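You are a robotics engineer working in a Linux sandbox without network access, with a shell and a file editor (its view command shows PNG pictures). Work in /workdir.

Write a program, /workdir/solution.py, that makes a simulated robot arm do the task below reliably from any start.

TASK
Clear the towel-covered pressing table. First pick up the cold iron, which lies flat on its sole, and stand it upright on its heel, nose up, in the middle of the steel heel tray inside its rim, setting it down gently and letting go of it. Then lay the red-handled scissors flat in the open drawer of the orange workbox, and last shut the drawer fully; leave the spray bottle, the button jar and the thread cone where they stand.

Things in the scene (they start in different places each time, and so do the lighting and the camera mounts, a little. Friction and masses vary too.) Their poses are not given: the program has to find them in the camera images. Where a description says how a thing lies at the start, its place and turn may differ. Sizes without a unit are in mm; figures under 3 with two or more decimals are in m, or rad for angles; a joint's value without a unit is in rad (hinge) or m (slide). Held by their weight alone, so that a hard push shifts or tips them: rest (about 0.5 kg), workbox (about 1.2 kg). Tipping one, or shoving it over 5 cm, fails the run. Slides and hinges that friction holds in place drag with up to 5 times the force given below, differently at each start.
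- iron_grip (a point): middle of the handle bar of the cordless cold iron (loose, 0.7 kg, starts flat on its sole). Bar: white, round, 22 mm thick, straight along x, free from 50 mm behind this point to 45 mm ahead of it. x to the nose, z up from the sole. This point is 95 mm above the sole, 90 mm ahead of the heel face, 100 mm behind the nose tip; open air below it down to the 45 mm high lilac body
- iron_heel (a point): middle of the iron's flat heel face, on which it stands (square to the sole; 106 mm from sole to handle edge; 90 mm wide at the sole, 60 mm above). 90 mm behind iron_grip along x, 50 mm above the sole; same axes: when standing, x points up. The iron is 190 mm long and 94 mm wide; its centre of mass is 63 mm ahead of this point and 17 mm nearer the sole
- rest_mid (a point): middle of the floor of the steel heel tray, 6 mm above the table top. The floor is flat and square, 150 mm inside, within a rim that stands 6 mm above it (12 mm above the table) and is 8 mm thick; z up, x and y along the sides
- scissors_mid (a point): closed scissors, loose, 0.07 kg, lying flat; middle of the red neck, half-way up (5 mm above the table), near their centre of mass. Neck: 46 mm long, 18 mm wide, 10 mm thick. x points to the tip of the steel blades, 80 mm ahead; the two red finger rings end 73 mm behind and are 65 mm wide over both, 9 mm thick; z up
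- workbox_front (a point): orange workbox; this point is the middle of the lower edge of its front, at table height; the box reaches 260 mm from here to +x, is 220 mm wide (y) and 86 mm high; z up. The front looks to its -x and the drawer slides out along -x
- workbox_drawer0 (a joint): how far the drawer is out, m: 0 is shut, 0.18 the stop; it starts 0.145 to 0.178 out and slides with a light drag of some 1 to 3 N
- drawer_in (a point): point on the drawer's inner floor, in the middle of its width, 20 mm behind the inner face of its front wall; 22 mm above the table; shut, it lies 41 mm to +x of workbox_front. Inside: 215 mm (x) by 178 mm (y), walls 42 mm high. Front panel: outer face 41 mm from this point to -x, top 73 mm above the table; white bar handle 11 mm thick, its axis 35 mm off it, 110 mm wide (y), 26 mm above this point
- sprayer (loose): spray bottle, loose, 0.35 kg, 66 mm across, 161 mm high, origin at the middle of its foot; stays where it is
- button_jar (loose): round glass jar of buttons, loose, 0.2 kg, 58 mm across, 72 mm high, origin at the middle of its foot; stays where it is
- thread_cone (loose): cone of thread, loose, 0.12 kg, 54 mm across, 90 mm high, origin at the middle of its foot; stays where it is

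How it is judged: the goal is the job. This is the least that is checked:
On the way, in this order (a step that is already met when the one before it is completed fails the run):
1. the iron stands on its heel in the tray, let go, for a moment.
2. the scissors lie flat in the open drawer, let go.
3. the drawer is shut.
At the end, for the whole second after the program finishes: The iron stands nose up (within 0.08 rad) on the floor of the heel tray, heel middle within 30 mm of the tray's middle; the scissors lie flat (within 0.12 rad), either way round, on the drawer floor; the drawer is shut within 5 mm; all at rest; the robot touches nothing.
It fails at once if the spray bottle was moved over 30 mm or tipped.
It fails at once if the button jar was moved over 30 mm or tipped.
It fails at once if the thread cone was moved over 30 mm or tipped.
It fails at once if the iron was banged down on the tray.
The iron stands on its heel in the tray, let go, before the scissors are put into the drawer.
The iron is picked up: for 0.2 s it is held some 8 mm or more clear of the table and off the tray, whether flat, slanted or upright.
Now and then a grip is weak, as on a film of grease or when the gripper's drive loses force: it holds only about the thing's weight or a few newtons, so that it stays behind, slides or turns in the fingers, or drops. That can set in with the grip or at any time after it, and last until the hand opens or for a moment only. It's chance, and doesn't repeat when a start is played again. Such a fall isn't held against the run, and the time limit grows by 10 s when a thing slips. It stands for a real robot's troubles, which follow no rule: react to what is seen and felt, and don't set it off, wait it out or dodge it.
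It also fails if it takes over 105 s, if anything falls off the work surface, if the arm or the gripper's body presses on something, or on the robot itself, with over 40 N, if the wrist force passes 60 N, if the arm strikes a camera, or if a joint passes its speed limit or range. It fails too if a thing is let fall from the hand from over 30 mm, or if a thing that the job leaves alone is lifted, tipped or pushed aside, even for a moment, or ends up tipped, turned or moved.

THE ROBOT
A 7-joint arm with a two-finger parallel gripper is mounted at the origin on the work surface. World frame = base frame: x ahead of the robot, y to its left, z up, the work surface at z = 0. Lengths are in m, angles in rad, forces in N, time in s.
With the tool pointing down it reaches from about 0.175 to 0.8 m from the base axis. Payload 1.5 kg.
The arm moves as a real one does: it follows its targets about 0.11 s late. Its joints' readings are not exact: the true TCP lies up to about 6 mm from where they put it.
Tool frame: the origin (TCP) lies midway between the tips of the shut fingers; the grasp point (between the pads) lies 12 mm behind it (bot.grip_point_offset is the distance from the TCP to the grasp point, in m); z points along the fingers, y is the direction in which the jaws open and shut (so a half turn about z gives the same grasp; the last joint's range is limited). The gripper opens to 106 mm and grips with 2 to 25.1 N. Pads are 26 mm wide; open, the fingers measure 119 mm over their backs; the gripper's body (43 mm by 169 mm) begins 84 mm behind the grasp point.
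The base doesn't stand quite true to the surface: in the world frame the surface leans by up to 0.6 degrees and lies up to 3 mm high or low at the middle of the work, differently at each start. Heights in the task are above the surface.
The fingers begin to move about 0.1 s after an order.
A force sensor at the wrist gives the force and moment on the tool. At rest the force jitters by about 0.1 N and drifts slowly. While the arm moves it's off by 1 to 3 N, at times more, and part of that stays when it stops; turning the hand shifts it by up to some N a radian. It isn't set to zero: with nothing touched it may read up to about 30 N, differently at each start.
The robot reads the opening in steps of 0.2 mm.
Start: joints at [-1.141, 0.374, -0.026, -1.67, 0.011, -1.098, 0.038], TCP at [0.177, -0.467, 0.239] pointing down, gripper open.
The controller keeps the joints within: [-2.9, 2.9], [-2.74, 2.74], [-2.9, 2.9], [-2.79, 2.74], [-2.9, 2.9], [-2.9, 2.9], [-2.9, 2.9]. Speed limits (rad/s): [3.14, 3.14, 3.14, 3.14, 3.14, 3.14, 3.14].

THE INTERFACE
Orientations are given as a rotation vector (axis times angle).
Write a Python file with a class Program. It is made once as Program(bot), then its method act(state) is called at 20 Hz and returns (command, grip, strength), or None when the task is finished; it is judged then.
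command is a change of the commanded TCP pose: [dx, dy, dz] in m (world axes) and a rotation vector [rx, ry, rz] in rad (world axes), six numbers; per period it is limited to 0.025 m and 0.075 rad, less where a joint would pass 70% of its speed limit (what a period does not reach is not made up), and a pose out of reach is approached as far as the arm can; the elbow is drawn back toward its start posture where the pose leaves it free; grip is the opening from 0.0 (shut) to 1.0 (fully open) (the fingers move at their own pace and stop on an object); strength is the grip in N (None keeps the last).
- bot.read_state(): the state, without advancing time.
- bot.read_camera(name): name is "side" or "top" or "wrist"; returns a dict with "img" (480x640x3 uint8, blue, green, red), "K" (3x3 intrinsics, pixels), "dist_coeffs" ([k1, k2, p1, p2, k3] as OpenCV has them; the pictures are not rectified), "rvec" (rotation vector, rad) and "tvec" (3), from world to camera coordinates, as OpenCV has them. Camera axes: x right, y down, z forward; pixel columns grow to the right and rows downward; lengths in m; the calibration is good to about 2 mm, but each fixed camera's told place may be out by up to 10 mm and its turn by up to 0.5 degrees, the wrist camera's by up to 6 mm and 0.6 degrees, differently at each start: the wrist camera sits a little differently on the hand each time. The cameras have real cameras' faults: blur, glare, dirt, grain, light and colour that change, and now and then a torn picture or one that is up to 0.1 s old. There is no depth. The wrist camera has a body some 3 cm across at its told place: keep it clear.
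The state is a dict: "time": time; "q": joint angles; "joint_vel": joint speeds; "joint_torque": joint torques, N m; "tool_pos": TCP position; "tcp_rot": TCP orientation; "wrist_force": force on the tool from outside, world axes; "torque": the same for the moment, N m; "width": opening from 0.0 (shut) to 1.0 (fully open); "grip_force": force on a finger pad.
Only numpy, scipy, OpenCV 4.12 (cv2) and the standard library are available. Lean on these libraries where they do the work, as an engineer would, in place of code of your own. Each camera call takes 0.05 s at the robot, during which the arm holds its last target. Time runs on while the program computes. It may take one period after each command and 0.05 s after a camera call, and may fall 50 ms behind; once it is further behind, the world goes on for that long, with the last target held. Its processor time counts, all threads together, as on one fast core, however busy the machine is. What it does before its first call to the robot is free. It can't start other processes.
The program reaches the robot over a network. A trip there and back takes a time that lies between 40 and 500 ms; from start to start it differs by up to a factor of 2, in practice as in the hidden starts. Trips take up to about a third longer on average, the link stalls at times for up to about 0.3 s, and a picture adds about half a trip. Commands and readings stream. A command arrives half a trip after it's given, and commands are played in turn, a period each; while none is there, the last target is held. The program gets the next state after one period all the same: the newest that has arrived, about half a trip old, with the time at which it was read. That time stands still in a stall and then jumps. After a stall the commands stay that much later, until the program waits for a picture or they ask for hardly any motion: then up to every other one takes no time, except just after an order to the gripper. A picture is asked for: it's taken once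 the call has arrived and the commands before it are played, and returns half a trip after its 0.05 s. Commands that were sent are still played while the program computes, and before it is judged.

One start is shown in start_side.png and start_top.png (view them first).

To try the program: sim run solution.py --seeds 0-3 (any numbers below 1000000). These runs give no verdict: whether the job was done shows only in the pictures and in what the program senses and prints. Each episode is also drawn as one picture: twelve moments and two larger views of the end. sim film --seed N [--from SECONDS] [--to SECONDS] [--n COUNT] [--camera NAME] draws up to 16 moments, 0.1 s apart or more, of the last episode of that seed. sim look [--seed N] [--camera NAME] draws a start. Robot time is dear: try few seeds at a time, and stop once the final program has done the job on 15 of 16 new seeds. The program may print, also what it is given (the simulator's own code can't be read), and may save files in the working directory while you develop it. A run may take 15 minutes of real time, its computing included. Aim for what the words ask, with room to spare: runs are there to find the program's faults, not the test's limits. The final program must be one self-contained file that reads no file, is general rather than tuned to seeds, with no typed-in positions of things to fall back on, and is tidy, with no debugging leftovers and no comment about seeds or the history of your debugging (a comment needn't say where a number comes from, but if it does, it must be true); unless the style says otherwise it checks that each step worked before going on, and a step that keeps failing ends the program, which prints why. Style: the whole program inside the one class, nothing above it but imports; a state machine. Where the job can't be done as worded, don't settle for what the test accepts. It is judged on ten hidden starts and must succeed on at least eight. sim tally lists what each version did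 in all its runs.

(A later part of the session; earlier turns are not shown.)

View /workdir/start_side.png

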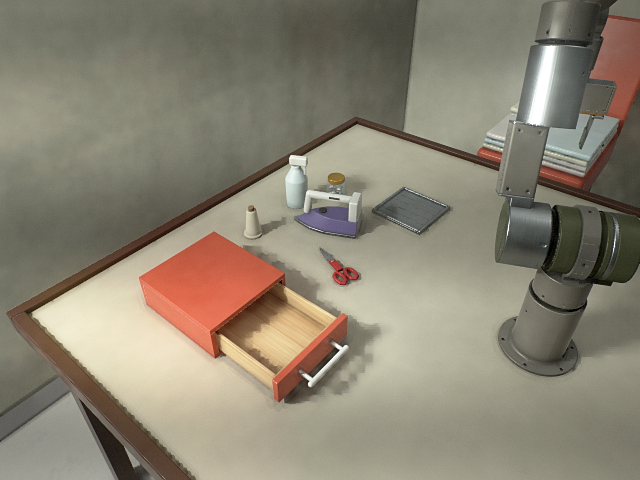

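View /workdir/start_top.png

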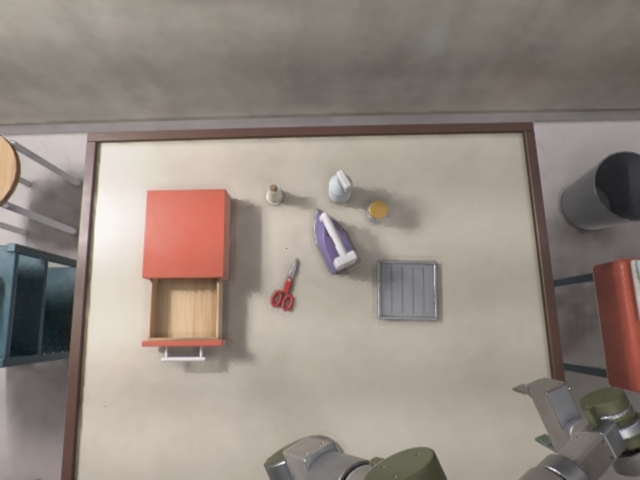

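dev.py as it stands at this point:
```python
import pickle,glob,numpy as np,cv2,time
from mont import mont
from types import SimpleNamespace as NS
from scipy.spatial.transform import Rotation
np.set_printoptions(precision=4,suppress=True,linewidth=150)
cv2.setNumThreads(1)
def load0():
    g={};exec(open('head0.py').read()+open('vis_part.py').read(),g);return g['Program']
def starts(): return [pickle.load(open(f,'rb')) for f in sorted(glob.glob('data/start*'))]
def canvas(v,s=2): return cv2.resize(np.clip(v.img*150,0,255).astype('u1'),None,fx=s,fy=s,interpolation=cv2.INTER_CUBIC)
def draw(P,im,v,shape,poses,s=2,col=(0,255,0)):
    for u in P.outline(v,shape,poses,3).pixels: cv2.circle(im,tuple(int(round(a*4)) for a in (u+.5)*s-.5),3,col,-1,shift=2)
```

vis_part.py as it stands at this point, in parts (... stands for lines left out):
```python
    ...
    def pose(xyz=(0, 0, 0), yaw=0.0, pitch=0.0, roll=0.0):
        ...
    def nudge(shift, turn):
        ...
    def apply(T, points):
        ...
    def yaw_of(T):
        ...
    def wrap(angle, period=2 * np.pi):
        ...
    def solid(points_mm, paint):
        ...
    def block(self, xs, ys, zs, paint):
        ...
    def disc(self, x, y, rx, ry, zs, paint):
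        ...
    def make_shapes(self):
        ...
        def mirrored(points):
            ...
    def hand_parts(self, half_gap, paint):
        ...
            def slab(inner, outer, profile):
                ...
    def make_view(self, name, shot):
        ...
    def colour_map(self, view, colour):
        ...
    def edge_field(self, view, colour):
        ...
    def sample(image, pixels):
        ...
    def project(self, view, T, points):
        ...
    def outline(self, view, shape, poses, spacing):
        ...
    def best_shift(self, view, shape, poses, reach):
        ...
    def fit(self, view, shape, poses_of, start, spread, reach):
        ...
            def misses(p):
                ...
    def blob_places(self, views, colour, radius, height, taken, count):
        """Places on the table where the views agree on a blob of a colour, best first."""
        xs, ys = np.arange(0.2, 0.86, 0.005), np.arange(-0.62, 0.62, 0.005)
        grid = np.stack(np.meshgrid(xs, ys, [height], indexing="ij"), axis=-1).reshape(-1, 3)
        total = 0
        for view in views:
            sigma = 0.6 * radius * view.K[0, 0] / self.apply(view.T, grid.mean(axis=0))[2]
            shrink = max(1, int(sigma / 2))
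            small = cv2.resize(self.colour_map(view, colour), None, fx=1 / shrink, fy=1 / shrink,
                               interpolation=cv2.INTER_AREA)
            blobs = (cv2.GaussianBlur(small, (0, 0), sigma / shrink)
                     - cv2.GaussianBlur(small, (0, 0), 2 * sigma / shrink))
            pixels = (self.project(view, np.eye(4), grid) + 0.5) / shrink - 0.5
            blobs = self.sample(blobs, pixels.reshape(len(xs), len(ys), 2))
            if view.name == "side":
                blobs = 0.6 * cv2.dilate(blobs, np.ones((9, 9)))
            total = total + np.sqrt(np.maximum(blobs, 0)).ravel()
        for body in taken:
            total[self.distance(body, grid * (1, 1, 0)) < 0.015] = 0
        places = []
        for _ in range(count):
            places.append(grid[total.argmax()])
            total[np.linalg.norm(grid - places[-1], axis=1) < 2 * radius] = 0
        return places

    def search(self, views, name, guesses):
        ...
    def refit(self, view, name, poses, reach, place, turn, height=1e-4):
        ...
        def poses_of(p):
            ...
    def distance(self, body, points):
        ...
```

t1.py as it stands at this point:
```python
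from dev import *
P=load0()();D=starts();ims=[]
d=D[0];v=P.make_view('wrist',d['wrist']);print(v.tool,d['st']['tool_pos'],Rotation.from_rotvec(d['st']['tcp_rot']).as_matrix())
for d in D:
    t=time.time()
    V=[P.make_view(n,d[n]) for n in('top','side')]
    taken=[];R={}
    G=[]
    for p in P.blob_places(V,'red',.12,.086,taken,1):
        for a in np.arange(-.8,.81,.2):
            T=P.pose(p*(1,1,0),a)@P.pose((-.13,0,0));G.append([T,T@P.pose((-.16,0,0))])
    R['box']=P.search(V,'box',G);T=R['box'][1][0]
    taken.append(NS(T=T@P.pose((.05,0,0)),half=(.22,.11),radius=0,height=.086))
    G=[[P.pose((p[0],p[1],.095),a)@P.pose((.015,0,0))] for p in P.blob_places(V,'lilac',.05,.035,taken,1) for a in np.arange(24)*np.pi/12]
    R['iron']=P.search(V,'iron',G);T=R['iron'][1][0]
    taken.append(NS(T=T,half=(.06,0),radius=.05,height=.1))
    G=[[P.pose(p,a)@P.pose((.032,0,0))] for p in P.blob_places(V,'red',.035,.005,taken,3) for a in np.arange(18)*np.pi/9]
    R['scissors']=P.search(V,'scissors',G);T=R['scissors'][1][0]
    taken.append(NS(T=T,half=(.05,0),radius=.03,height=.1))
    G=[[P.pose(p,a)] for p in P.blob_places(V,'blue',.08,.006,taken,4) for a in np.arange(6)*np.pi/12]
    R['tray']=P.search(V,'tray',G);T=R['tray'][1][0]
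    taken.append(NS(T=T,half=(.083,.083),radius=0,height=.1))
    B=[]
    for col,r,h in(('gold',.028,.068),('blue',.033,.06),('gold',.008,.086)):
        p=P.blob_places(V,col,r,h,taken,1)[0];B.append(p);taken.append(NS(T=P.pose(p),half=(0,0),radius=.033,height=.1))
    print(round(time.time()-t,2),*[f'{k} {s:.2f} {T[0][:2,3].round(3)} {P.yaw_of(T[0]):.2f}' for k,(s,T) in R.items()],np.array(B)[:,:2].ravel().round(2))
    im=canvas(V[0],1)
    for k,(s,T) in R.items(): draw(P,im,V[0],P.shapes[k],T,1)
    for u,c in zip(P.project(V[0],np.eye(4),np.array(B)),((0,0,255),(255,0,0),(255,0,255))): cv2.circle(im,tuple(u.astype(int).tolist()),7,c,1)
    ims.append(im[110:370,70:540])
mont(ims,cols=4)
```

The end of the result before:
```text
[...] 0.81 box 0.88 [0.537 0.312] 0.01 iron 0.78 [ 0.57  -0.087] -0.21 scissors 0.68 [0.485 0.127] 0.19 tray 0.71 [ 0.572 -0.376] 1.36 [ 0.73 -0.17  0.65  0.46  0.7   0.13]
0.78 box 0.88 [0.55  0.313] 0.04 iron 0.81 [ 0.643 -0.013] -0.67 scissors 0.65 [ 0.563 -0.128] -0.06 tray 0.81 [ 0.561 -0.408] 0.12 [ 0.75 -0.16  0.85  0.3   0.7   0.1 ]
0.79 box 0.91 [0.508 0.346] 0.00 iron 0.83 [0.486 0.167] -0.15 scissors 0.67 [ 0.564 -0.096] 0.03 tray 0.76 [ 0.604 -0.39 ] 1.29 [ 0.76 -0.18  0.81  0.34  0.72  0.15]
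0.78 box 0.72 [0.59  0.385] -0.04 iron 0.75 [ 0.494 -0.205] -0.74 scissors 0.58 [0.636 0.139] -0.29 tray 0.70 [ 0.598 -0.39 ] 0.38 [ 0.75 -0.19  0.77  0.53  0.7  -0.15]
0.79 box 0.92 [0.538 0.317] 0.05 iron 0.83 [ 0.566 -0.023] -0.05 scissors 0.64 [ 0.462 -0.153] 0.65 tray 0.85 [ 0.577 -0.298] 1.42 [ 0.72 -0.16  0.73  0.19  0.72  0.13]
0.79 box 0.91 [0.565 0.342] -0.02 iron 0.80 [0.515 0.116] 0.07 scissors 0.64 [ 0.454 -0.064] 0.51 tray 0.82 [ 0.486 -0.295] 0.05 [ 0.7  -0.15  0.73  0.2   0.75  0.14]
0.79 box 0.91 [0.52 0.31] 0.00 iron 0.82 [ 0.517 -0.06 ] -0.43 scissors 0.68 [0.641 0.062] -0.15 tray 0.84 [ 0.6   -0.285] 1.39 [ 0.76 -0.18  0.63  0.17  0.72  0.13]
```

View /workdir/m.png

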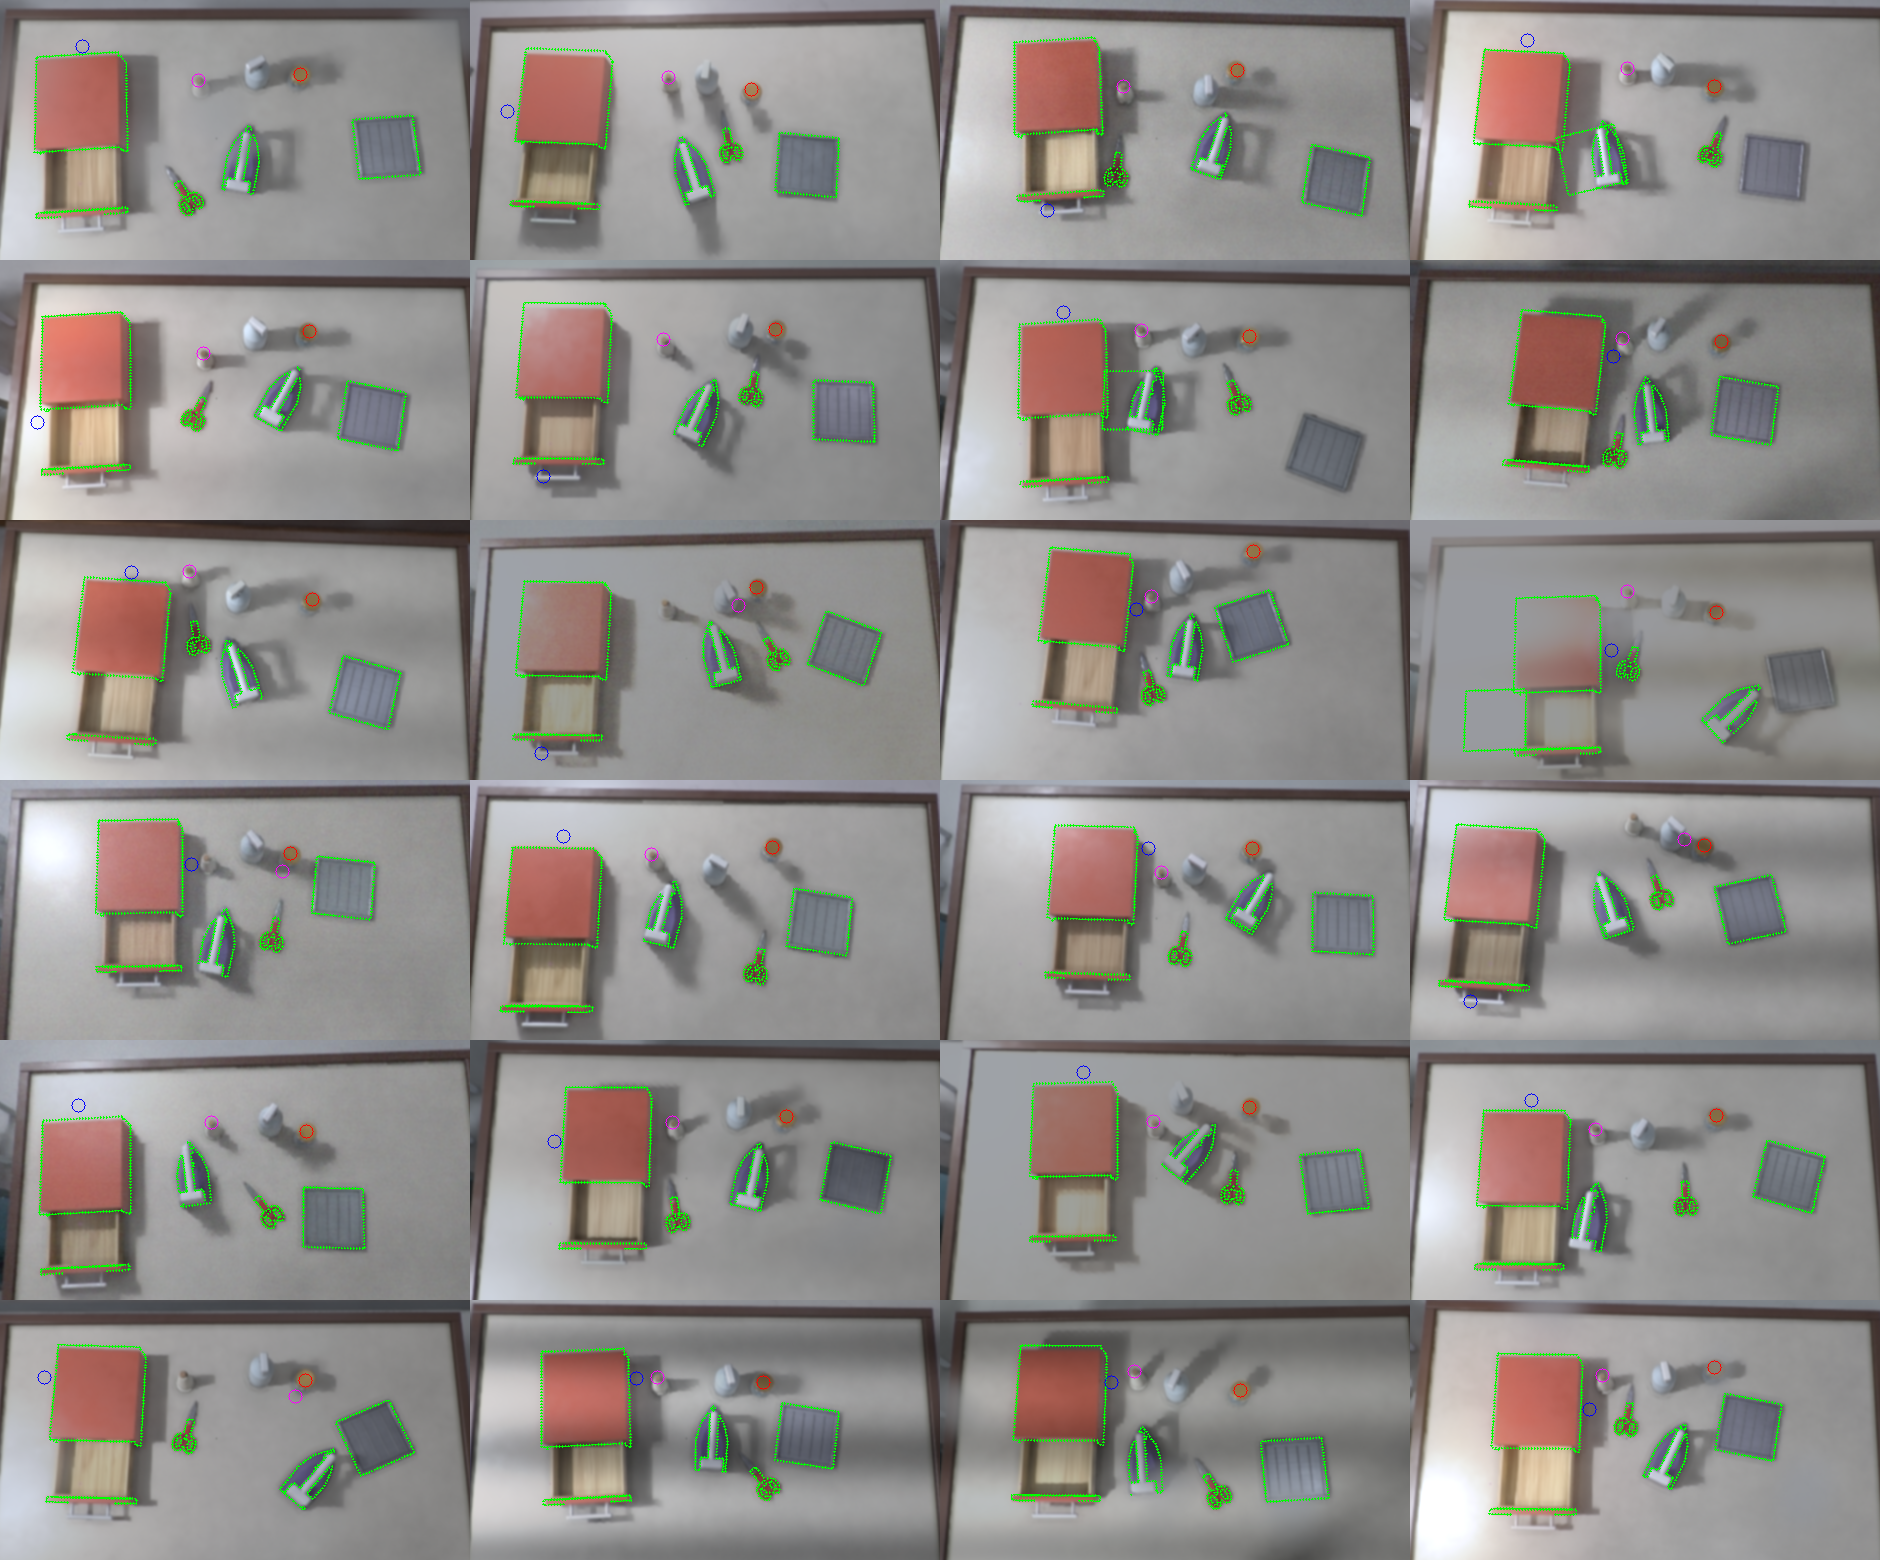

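```bash
cd /workdir; python3 - <<'E'
s=open('vis_part.py').read()
s=s.replace('''            small = cv2.resize(self.colour_map(view, colour), None, fx=1 / shrink, fy=1 / shrink,
                               interpolation=cv2.INTER_AREA)
''','''            amount = np.maximum(self.colour_map(view, colour), 0)
            for body in taken:
                extent = np.add(body.half, body.radius + 0.008)
                corners = list(product(*(np.outer(extent, (-1, 1))), (0, body.height + 0.008)))
                T = body.T.copy()
                T[2, 3] = 0
                hull = cv2.convexHull(self.project(view, T, np.array(corners)).astype(np.int32))
                cv2.fillConvexPoly(amount, hull, 0)
            small = cv2.resize(amount, None, fx=1 / shrink, fy=1 / shrink, interpolation=cv2.INTER_AREA)
''')
open('vis_part.py','w').write(s)
s=open('t1.py').read()
s=s.replace("half=(.06,0),radius=.05,height=.1","half=(.05,0),radius=.045,height=.05").replace("half=(.05,0),radius=.03,height=.1","half=(.05,0),radius=.03,height=.01").replace("radius=0,height=.1","radius=0,height=.012").replace("radius=.033,height=.1","radius=.033,height=h+.01")
open('t1.py','w').write(s)
E
export OMP_NUM_THREADS=1 OPENBLAS_NUM_THREADS=1; python3 t1.py | cut -c 70-
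cat > t2.py <<'E'
from dev import *
from scipy.optimize import least_squares
P=load0()();D=starts()
V=[P.make_view('wrist',d['wrist']) for d in D]
M=P.TOLD_MOUNT
def hand(q):
    parts=[P.block((-21.5,21.5),(-85,85),(-140,q[0]),1)]
    for side in(1,-1):
        def slab(i,o,prof): return P.solid([(x*w,side*(53+y),z) for x in(1,-1) for y in(i,o) for w,z in prof],1)
        parts+=[slab(0,q[1],((q[2],q[3]),(q[4],q[5]))),slab(q[1],q[6],((q[7],q[8]),(q[9],q[10]))),slab(q[11],q[12],((q[13],q[10]),(q[13],-110)))]
    return NS(colour='dark',groups=[parts])
q=np.array([-103,3,11,-1,13,-48,6.5,11,0,14,-84,0,30,16.])
def poses(v): return lambda p:[np.linalg.inv(v.T)@P.nudge(p[:3],p[3:])@np.linalg.inv(M)]
ims=[]
for v in V[:12]:
    sh=hand(q);p,s=P.fit(v,sh,poses(v),np.zeros(6),[.003]*3+[.005]*3,12);print(p*1000,s)
    im=canvas(v);draw(P,im,v,sh,poses(v)(p));ims.append(im[540:,280:1240])
mont(ims,'m2.png',cols=2)
E
python3 t2.py
```

View /workdir/m2.png

```text



52 -0.9348 -0.0009]


sors 0.71 [0.447 0.159] 0.58 tray 0.82 [ 0.558 -0.409] 0.06 [ 0.75 -0.17  0.76 -0.05  0.73  0.11]
rs 0.53 [ 0.582 -0.032] 0.18 tray 0.82 [ 0.497 -0.254] -0.12 [ 0.7  -0.1   0.74  0.03  0.74  0.13]
rs 0.54 [0.523 0.173] -0.07 tray 0.80 [ 0.479 -0.446] 1.36 [ 0.78 -0.16  0.72 -0.06  0.72  0.16]
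rs 0.66 [ 0.559 -0.167] -0.37 tray 0.79 [ 0.488 -0.323] -0.12 [ 0.7  -0.15  0.75 -0.    0.74  0.09]
sors 0.66 [0.561 0.131] -0.43 tray 0.72 [ 0.536 -0.354] -0.19 [ 0.76 -0.17  0.76 -0.01  0.69  0.12]
ors 0.65 [ 0.623 -0.125] -0.22 tray 0.74 [ 0.531 -0.374] -0.06 [ 0.75 -0.18  0.74 -0.09  0.72  0.12]
rs 0.67 [ 0.612 -0.127] 0.36 tray 0.77 [ 0.442 -0.376] -0.34 [ 0.75 -0.16  0.73 -0.01  0.75  0.13]
sors 0.66 [0.464 0.082] -0.16 tray 0.82 [ 0.555 -0.273] -0.16 [ 0.73 -0.2   0.75 -0.03  0.74  0.07]
ors 0.59 [0.661 0.115] 0.22 tray 0.86 [ 0.494 -0.368] 1.32 [ 0.74 -0.21  0.74 -0.    0.81  0.13]
sors 0.68 [ 0.629 -0.167] 0.48 tray 0.80 [ 0.616 -0.38 ] 1.17 [ 0.78 -0.13  0.76 -0.03  0.74  0.13]
ssors 0.68 [0.497 0.081] 0.30 tray 0.80 [ 0.657 -0.209] 0.33 [ 0.86 -0.2   0.78  0.    0.83  0.6 ]
sors 0.54 [0.584 0.069] -0.30 tray 0.72 [ 0.507 -0.402] 0.14 [ 0.69 -0.16  0.73 -0.04  0.75  0.08]
 0.65 [ 0.559 -0.086] -0.24 tray 0.76 [ 0.668 -0.284] -0.13 [ 0.75 -0.13  0.78 -0.01  0.23 -0.61]
rs 0.65 [ 0.471 -0.135] -0.25 tray 0.80 [ 0.573 -0.308] -0.15 [ 0.77 -0.17  0.71 -0.    0.74  0.16]
ssors 0.68 [0.507 0.015] -0.16 tray 0.81 [ 0.561 -0.435] -0.04 [ 0.76 -0.17  0.7  -0.01  0.44 -0.6 ]
s 0.59 [ 0.659 -0.011] 0.34 tray 0.85 [ 0.593 -0.278] 0.24 [ 0.76 -0.14  0.79 -0.04  0.83  0.06]
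s 0.66 [ 0.515 -0.046] 0.65 tray 0.79 [ 0.471 -0.245] 1.52 [ 0.71 -0.17  0.75 -0.07  0.73  0.09]
sors 0.68 [0.485 0.127] 0.19 tray 0.71 [ 0.572 -0.376] 1.36 [ 0.73 -0.17  0.73 -0.04  0.7   0.13]
sors 0.65 [ 0.563 -0.128] -0.06 tray 0.81 [ 0.561 -0.408] 0.12 [ 0.75 -0.16  0.77  0.03  0.41 -0.6 ]
rs 0.67 [ 0.564 -0.096] 0.03 tray 0.76 [ 0.604 -0.39 ] 1.29 [ 0.76 -0.18  0.71  0.03  0.72  0.15]
ssors 0.58 [0.636 0.139] -0.29 tray 0.70 [ 0.598 -0.39 ] 0.38 [ 0.75 -0.19  0.79 -0.06  0.76  0.15]
ors 0.64 [ 0.462 -0.153] 0.65 tray 0.85 [ 0.577 -0.298] 1.42 [ 0.72 -0.16  0.72 -0.06  0.72  0.13]
rs 0.64 [ 0.454 -0.064] 0.51 tray 0.82 [ 0.486 -0.295] 0.05 [ 0.7  -0.15  0.71  0.03  0.75  0.14]
s 0.68 [0.641 0.062] -0.15 tray 0.84 [ 0.6   -0.285] 1.39 [ 0.76 -0.17  0.72 -0.03  0.72  0.13]
[0. 0. 0. 0. 0. 0.] 0.0
[0. 0. 0. 0. 0. 0.] 0.0
[0. 0. 0. 0. 0. 0.] 0.0
[0. 0. 0. 0. 0. 0.] 0.0
[0. 0. 0. 0. 0. 0.] 0.0
[0. 0. 0. 0. 0. 0.] 0.0
[0. 0. 0. 0. 0. 0.] 0.0
[0. 0. 0. 0. 0. 0.] 0.0
[0. 0. 0. 0. 0. 0.] 0.0
[0. 0. 0. 0. 0. 0.] 0.0
[0. 0. 0. 0. 0. 0.] 0.0
[0. 0. 0. 0. 0. 0.] 0.0
```

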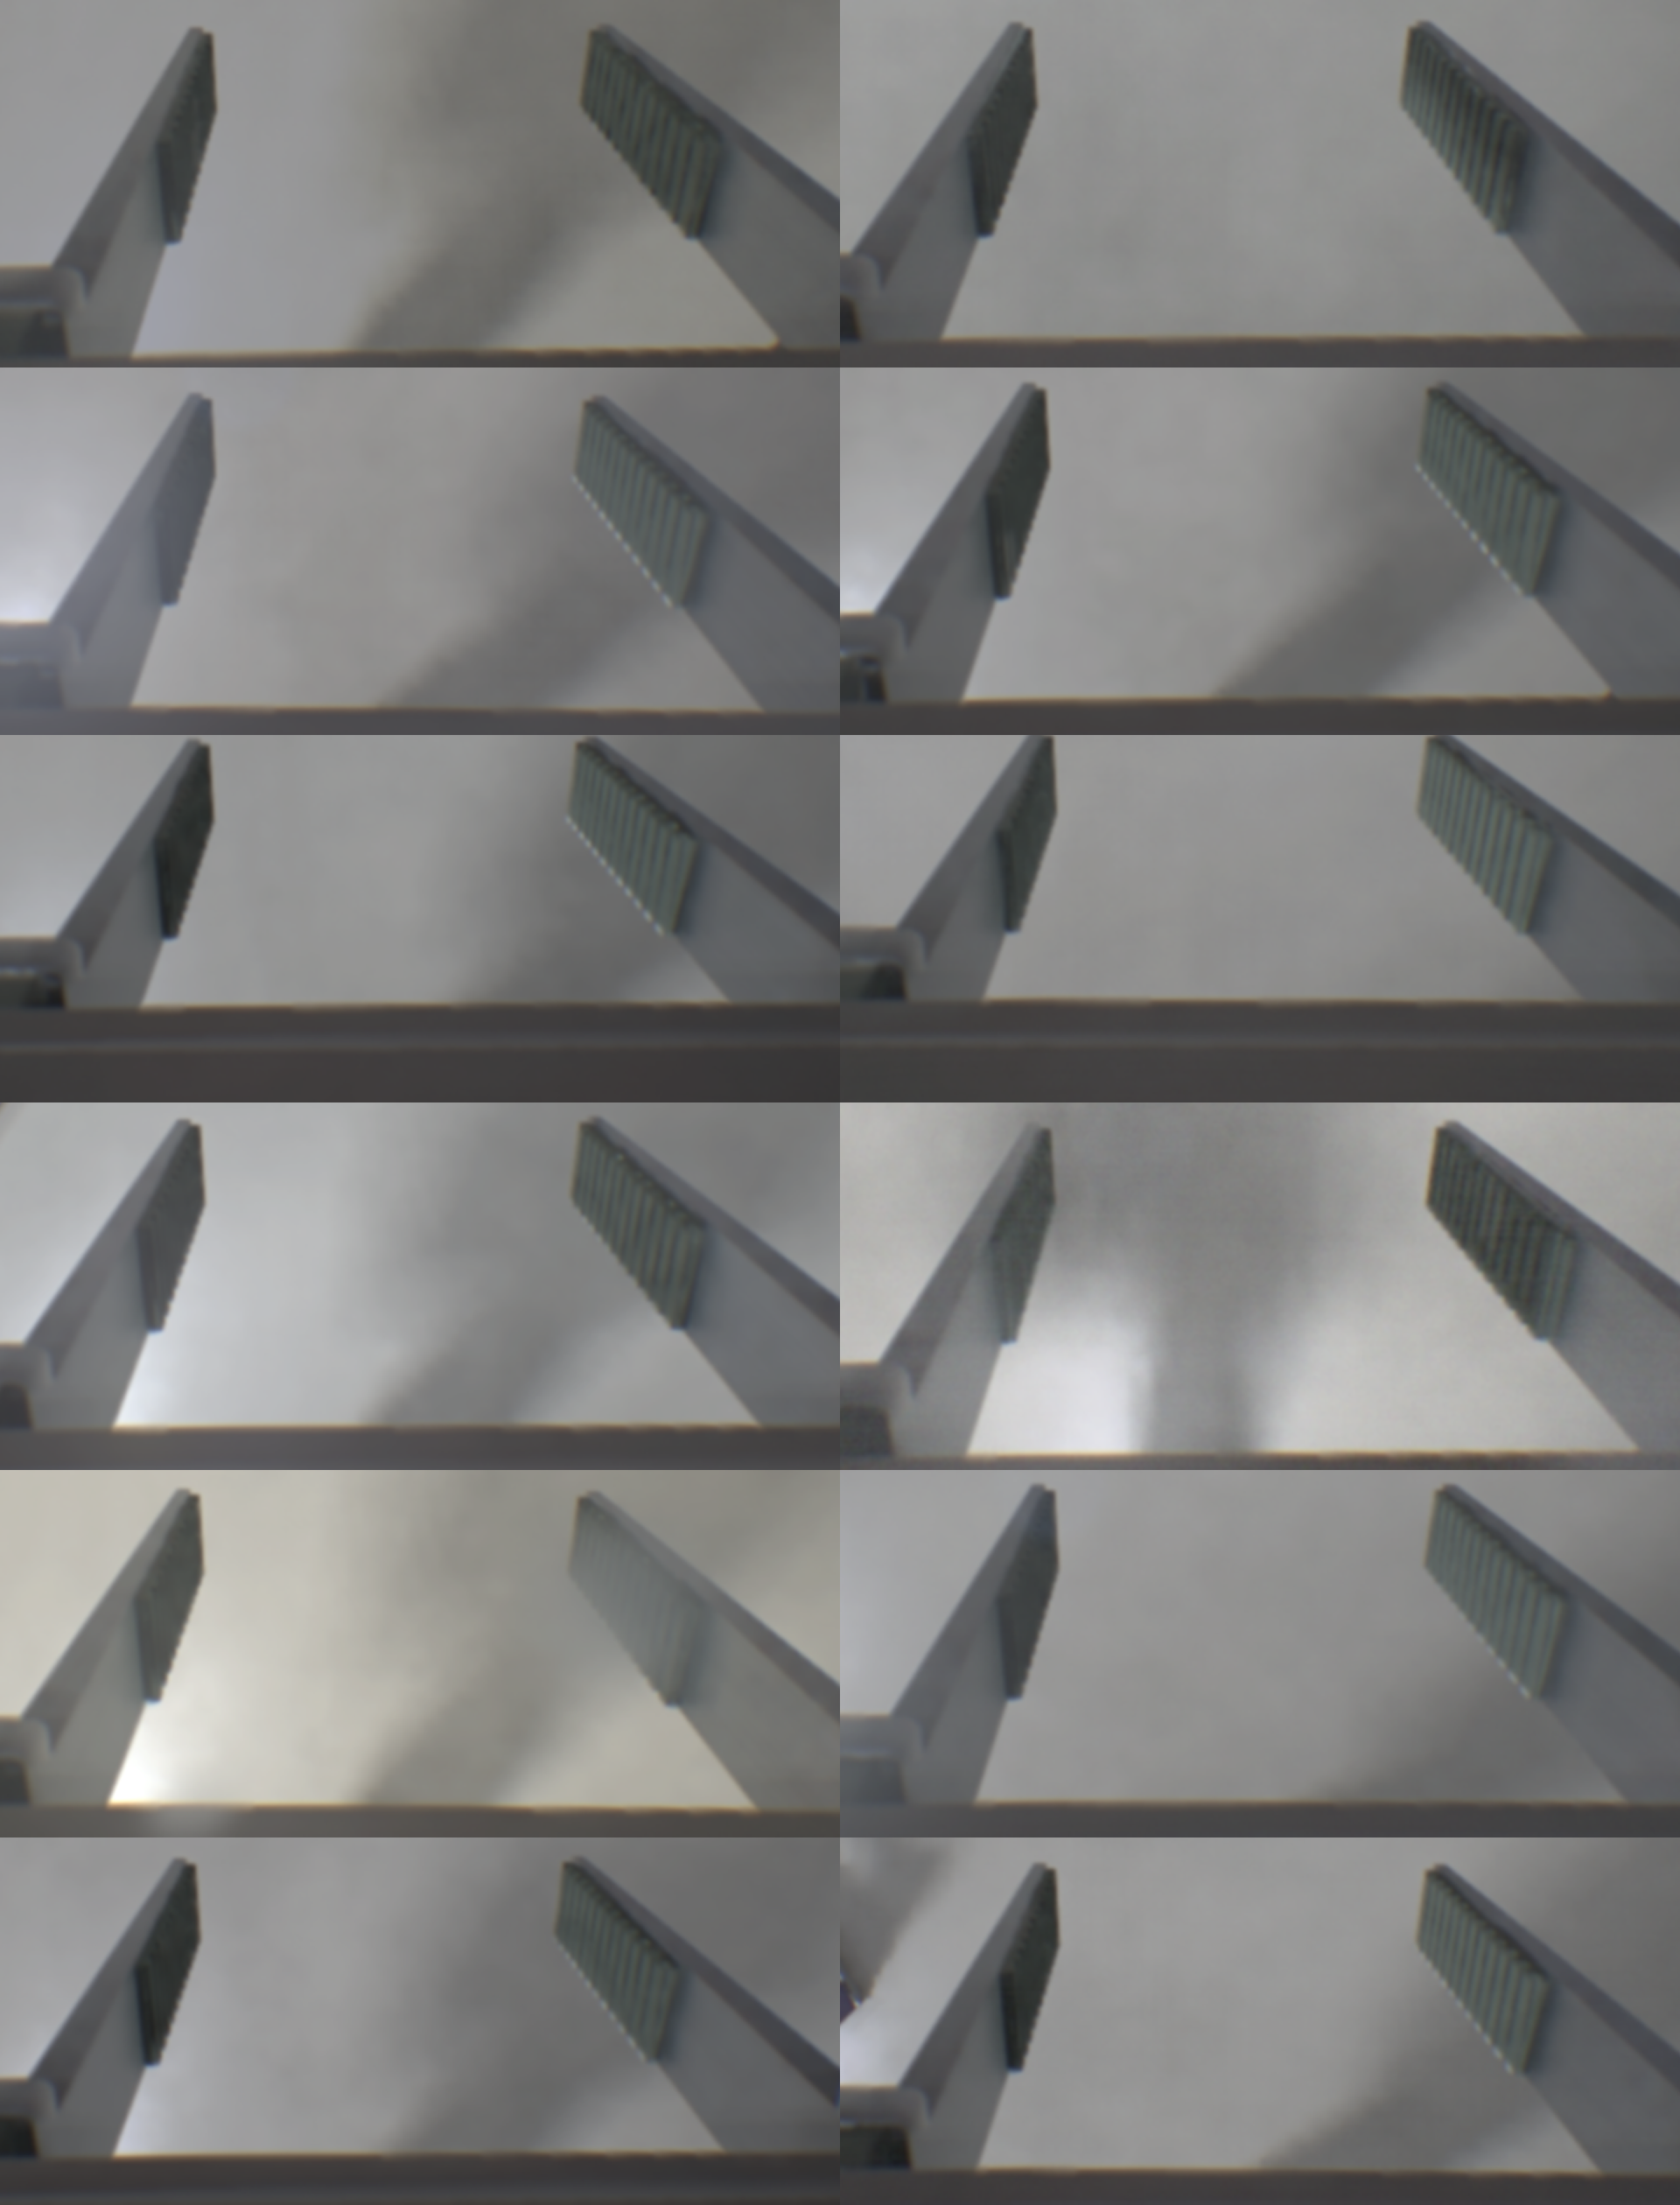

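```bash
cd /workdir; sed -i 's/@np.linalg.inv(M)\]/@M]/' t2.py; python3 - <<'E'
s=open('t2.py').read()
s=s[:s.index('ims=[]')]+'''
def cost(q,ps):
    sh=hand(q);c=0
    for v,p in zip(V,ps):
        l=P.outline(v,sh,poses(v)(p),3);F=P.colour_map(v,'dark')
        a=P.sample(F,(l.pixels+1.5*l.normals)[None]);b=P.sample(F,(l.pixels-1.5*l.normals)[None])
        c+=np.tanh((a-b)/.4).mean()
    return c/len(V)
for it in range(7):
    sh=hand(q);r=[P.fit(v,sh,poses(v),np.zeros(6),[.003]*3+[.005]*3,12) for v in V]
    ps=np.array([a for a,b in r]);print(q.round(1),'\\n mean',ps.mean(0)*1000,'sd',ps.std(0)*1000,np.mean([b for a,b in r]),min(b for a,b in r))
    if it==6: break
    ps-=np.median(ps,0)
    for rep in range(2):
      for i in range(len(q)):
        c=[]
        ds=np.array([-4,-2,-1,-.5,0,.5,1,2,4])*(1 if it<3 else .3)*(.4 if i in(1,6,2,7,4,9,13) else 1)
        for d in ds:
            q2=q.copy();q2[i]+=d
            c.append(cost(q2,ps) if q2[6]>q2[1]+1 else -1)
        q[i]+=ds[np.argmax(c)]
print(ps*1000)
ims=[]
for v,p in list(zip(V,ps))[:8]:
    im=canvas(v);draw(P,im,v,sh,poses(v)(p));ims.append(im[540:,180:1140])
mont(ims,'m2.png',cols=2)
'''
open('t2.py','w').write(s)
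E
export OMP_NUM_THREADS=1 OPENBLAS_NUM_THREADS=1; time python3 t2.py
```

View /workdir/m2.png

```text
[-103.     3.    11.    -1.    13.   -48.     6.5   11.     0.    14.   -84.     0.    30.    16. ] 
 mean [ 1.1745 -0.7558 -2.0356  0.9337 -1.1029 -3.5201] sd [2.0098 2.2544 1.8739 3.9016 3.8644 5.1487] 0.5909445414285402 0.46579804560260585
[-104.5    2.2    8.6    2.5   11.2  -54.     7.1   12.6   -1.    15.8  -87.5    6.    29.5   16. ] 
 mean [-0.0428 -0.9238 -0.8055 -9.5702  7.51    2.6374] sd [1.8349 2.027  2.1902 3.8554 3.5657 5.1196] 0.6740549090206395 0.5521978021978022
[-105.5    2.4    8.2    4.    11.2  -55.     8.1   12.6   -2.    15.8  -88.     7.5   29.    16. ] 
 mean [  0.4721  -0.6174  -0.4157 -11.9524   7.3559   5.8044] sd [1.9567 1.9648 1.5413 6.5626 3.5947 8.1673] 0.6493239099444141 0.569060773480663
[-106.     2.4    8.4    4.    11.4  -55.     8.9   12.6   -2.5   16.   -88.5    8.    28.5   16.2] 
 mean [ 0.5799  0.6256  0.4788 -6.4664  7.6019  4.7434] sd [1.9224 1.962  1.7187 7.3642 5.1202 9.7822] 0.6119506341098894 0.47058823529411764
[-107.     2.4    8.4    5.4   11.3  -55.8    9.4   12.6   -2.8   15.9  -89.1    8.3   29.7   16. ] 
 mean [  0.8617   0.4124  -0.2232 -10.3288   9.4175  10.517 ] sd [ 2.1465  2.0251  1.9675  6.7276  6.1053 11.3948] 0.5554778694468238 0.471875
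[-106.     2.2    8.     3.    11.3  -56.     8.4   12.3   -1.3   15.5  -89.8    7.9   28.8   15.9] 
 mean [  0.9389  -0.9129   0.0067 -12.4101   7.5896  10.1953] sd [2.0882 1.9701 1.7273 5.5102 3.7453 9.194 ] 0.6646954320495763 0.6099706744868035
[-107.5    2.1    8.     3.1   11.3  -57.6    7.9   12.2   -1.9   15.4  -90.3    6.7   27.9   15.9] 
 mean [  0.5836  -1.5233   0.1216 -14.142    7.5109   7.7902] sd [ 2.3677  1.9971  1.3753  6.0121  3.3857 11.1288] 0.6326567149467114 0.5100864553314121
[[  4.162   -0.1223   0.2408 -17.2849   5.8571  18.5884]
 [ -3.0925   1.0443  -3.0743 -14.4572   3.8336   0.8327]
 [  2.1735   0.6955   0.7398 -18.627   12.1132  26.5484]
 [  0.8195  -2.3152   1.5589  -9.2227   6.5284   0.6248]
 [  0.7198  -3.1881   1.0036  -8.8964   5.6641  -2.0367]
 [  0.9552  -5.3916  -0.4224 -10.7449   9.8849  -2.655 ]
 [ -1.3572  -2.4073   2.4903 -11.7827   6.7168  -2.8265]
 [  2.7272  -3.6144  -1.1691 -27.7139   4.8142   4.8228]
 [ -2.9564   0.175    1.1088 -10.1192   8.9007  -6.1559]
 [  3.9255  -3.0661  -0.7436 -16.3944  12.5157  24.1731]
 [ -2.4858   1.5285   0.6271 -10.7853   2.0157   1.0305]
 [  1.4085   1.5462  -0.7442 -21.8699  14.8801  11.4555]
 [  3.4258  -3.3747  -0.0431 -22.7183  10.1939  10.7941]
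 [  0.3949  -3.3564   0.054   -8.3805   5.4701   4.0908]
 [ -3.8949  -3.2607   0.562  -14.0671   1.2332   4.6276]
 [  3.8332  -0.9203   0.1894 -17.7161   7.1157  25.7134]
 [  0.7636  -0.5205  -1.1491 -22.5531  11.7851  28.0839]
 [ -1.2142  -4.4456  -0.5232  -7.2344   8.8828   2.2531]
 [  2.8485   0.2623  -1.9798 -20.76     9.8694  28.0781]
 [ -3.146    0.5185   2.7651  -3.9325   5.4461  -3.6282]
 [  0.4986  -3.6703   1.8507  -5.1113  10.494    5.7201]
 [  0.6351  -2.0017   0.8033  -9.8742   4.6165  -4.705 ]
 [  2.0771  -0.309   -1.9245 -16.306    4.3649  10.663 ]
 [  0.7855  -0.3643   0.6982 -12.8556   7.0653   0.8721]]

real	1m4.402s
user	1m4.172s
sys	0m0.200s
```

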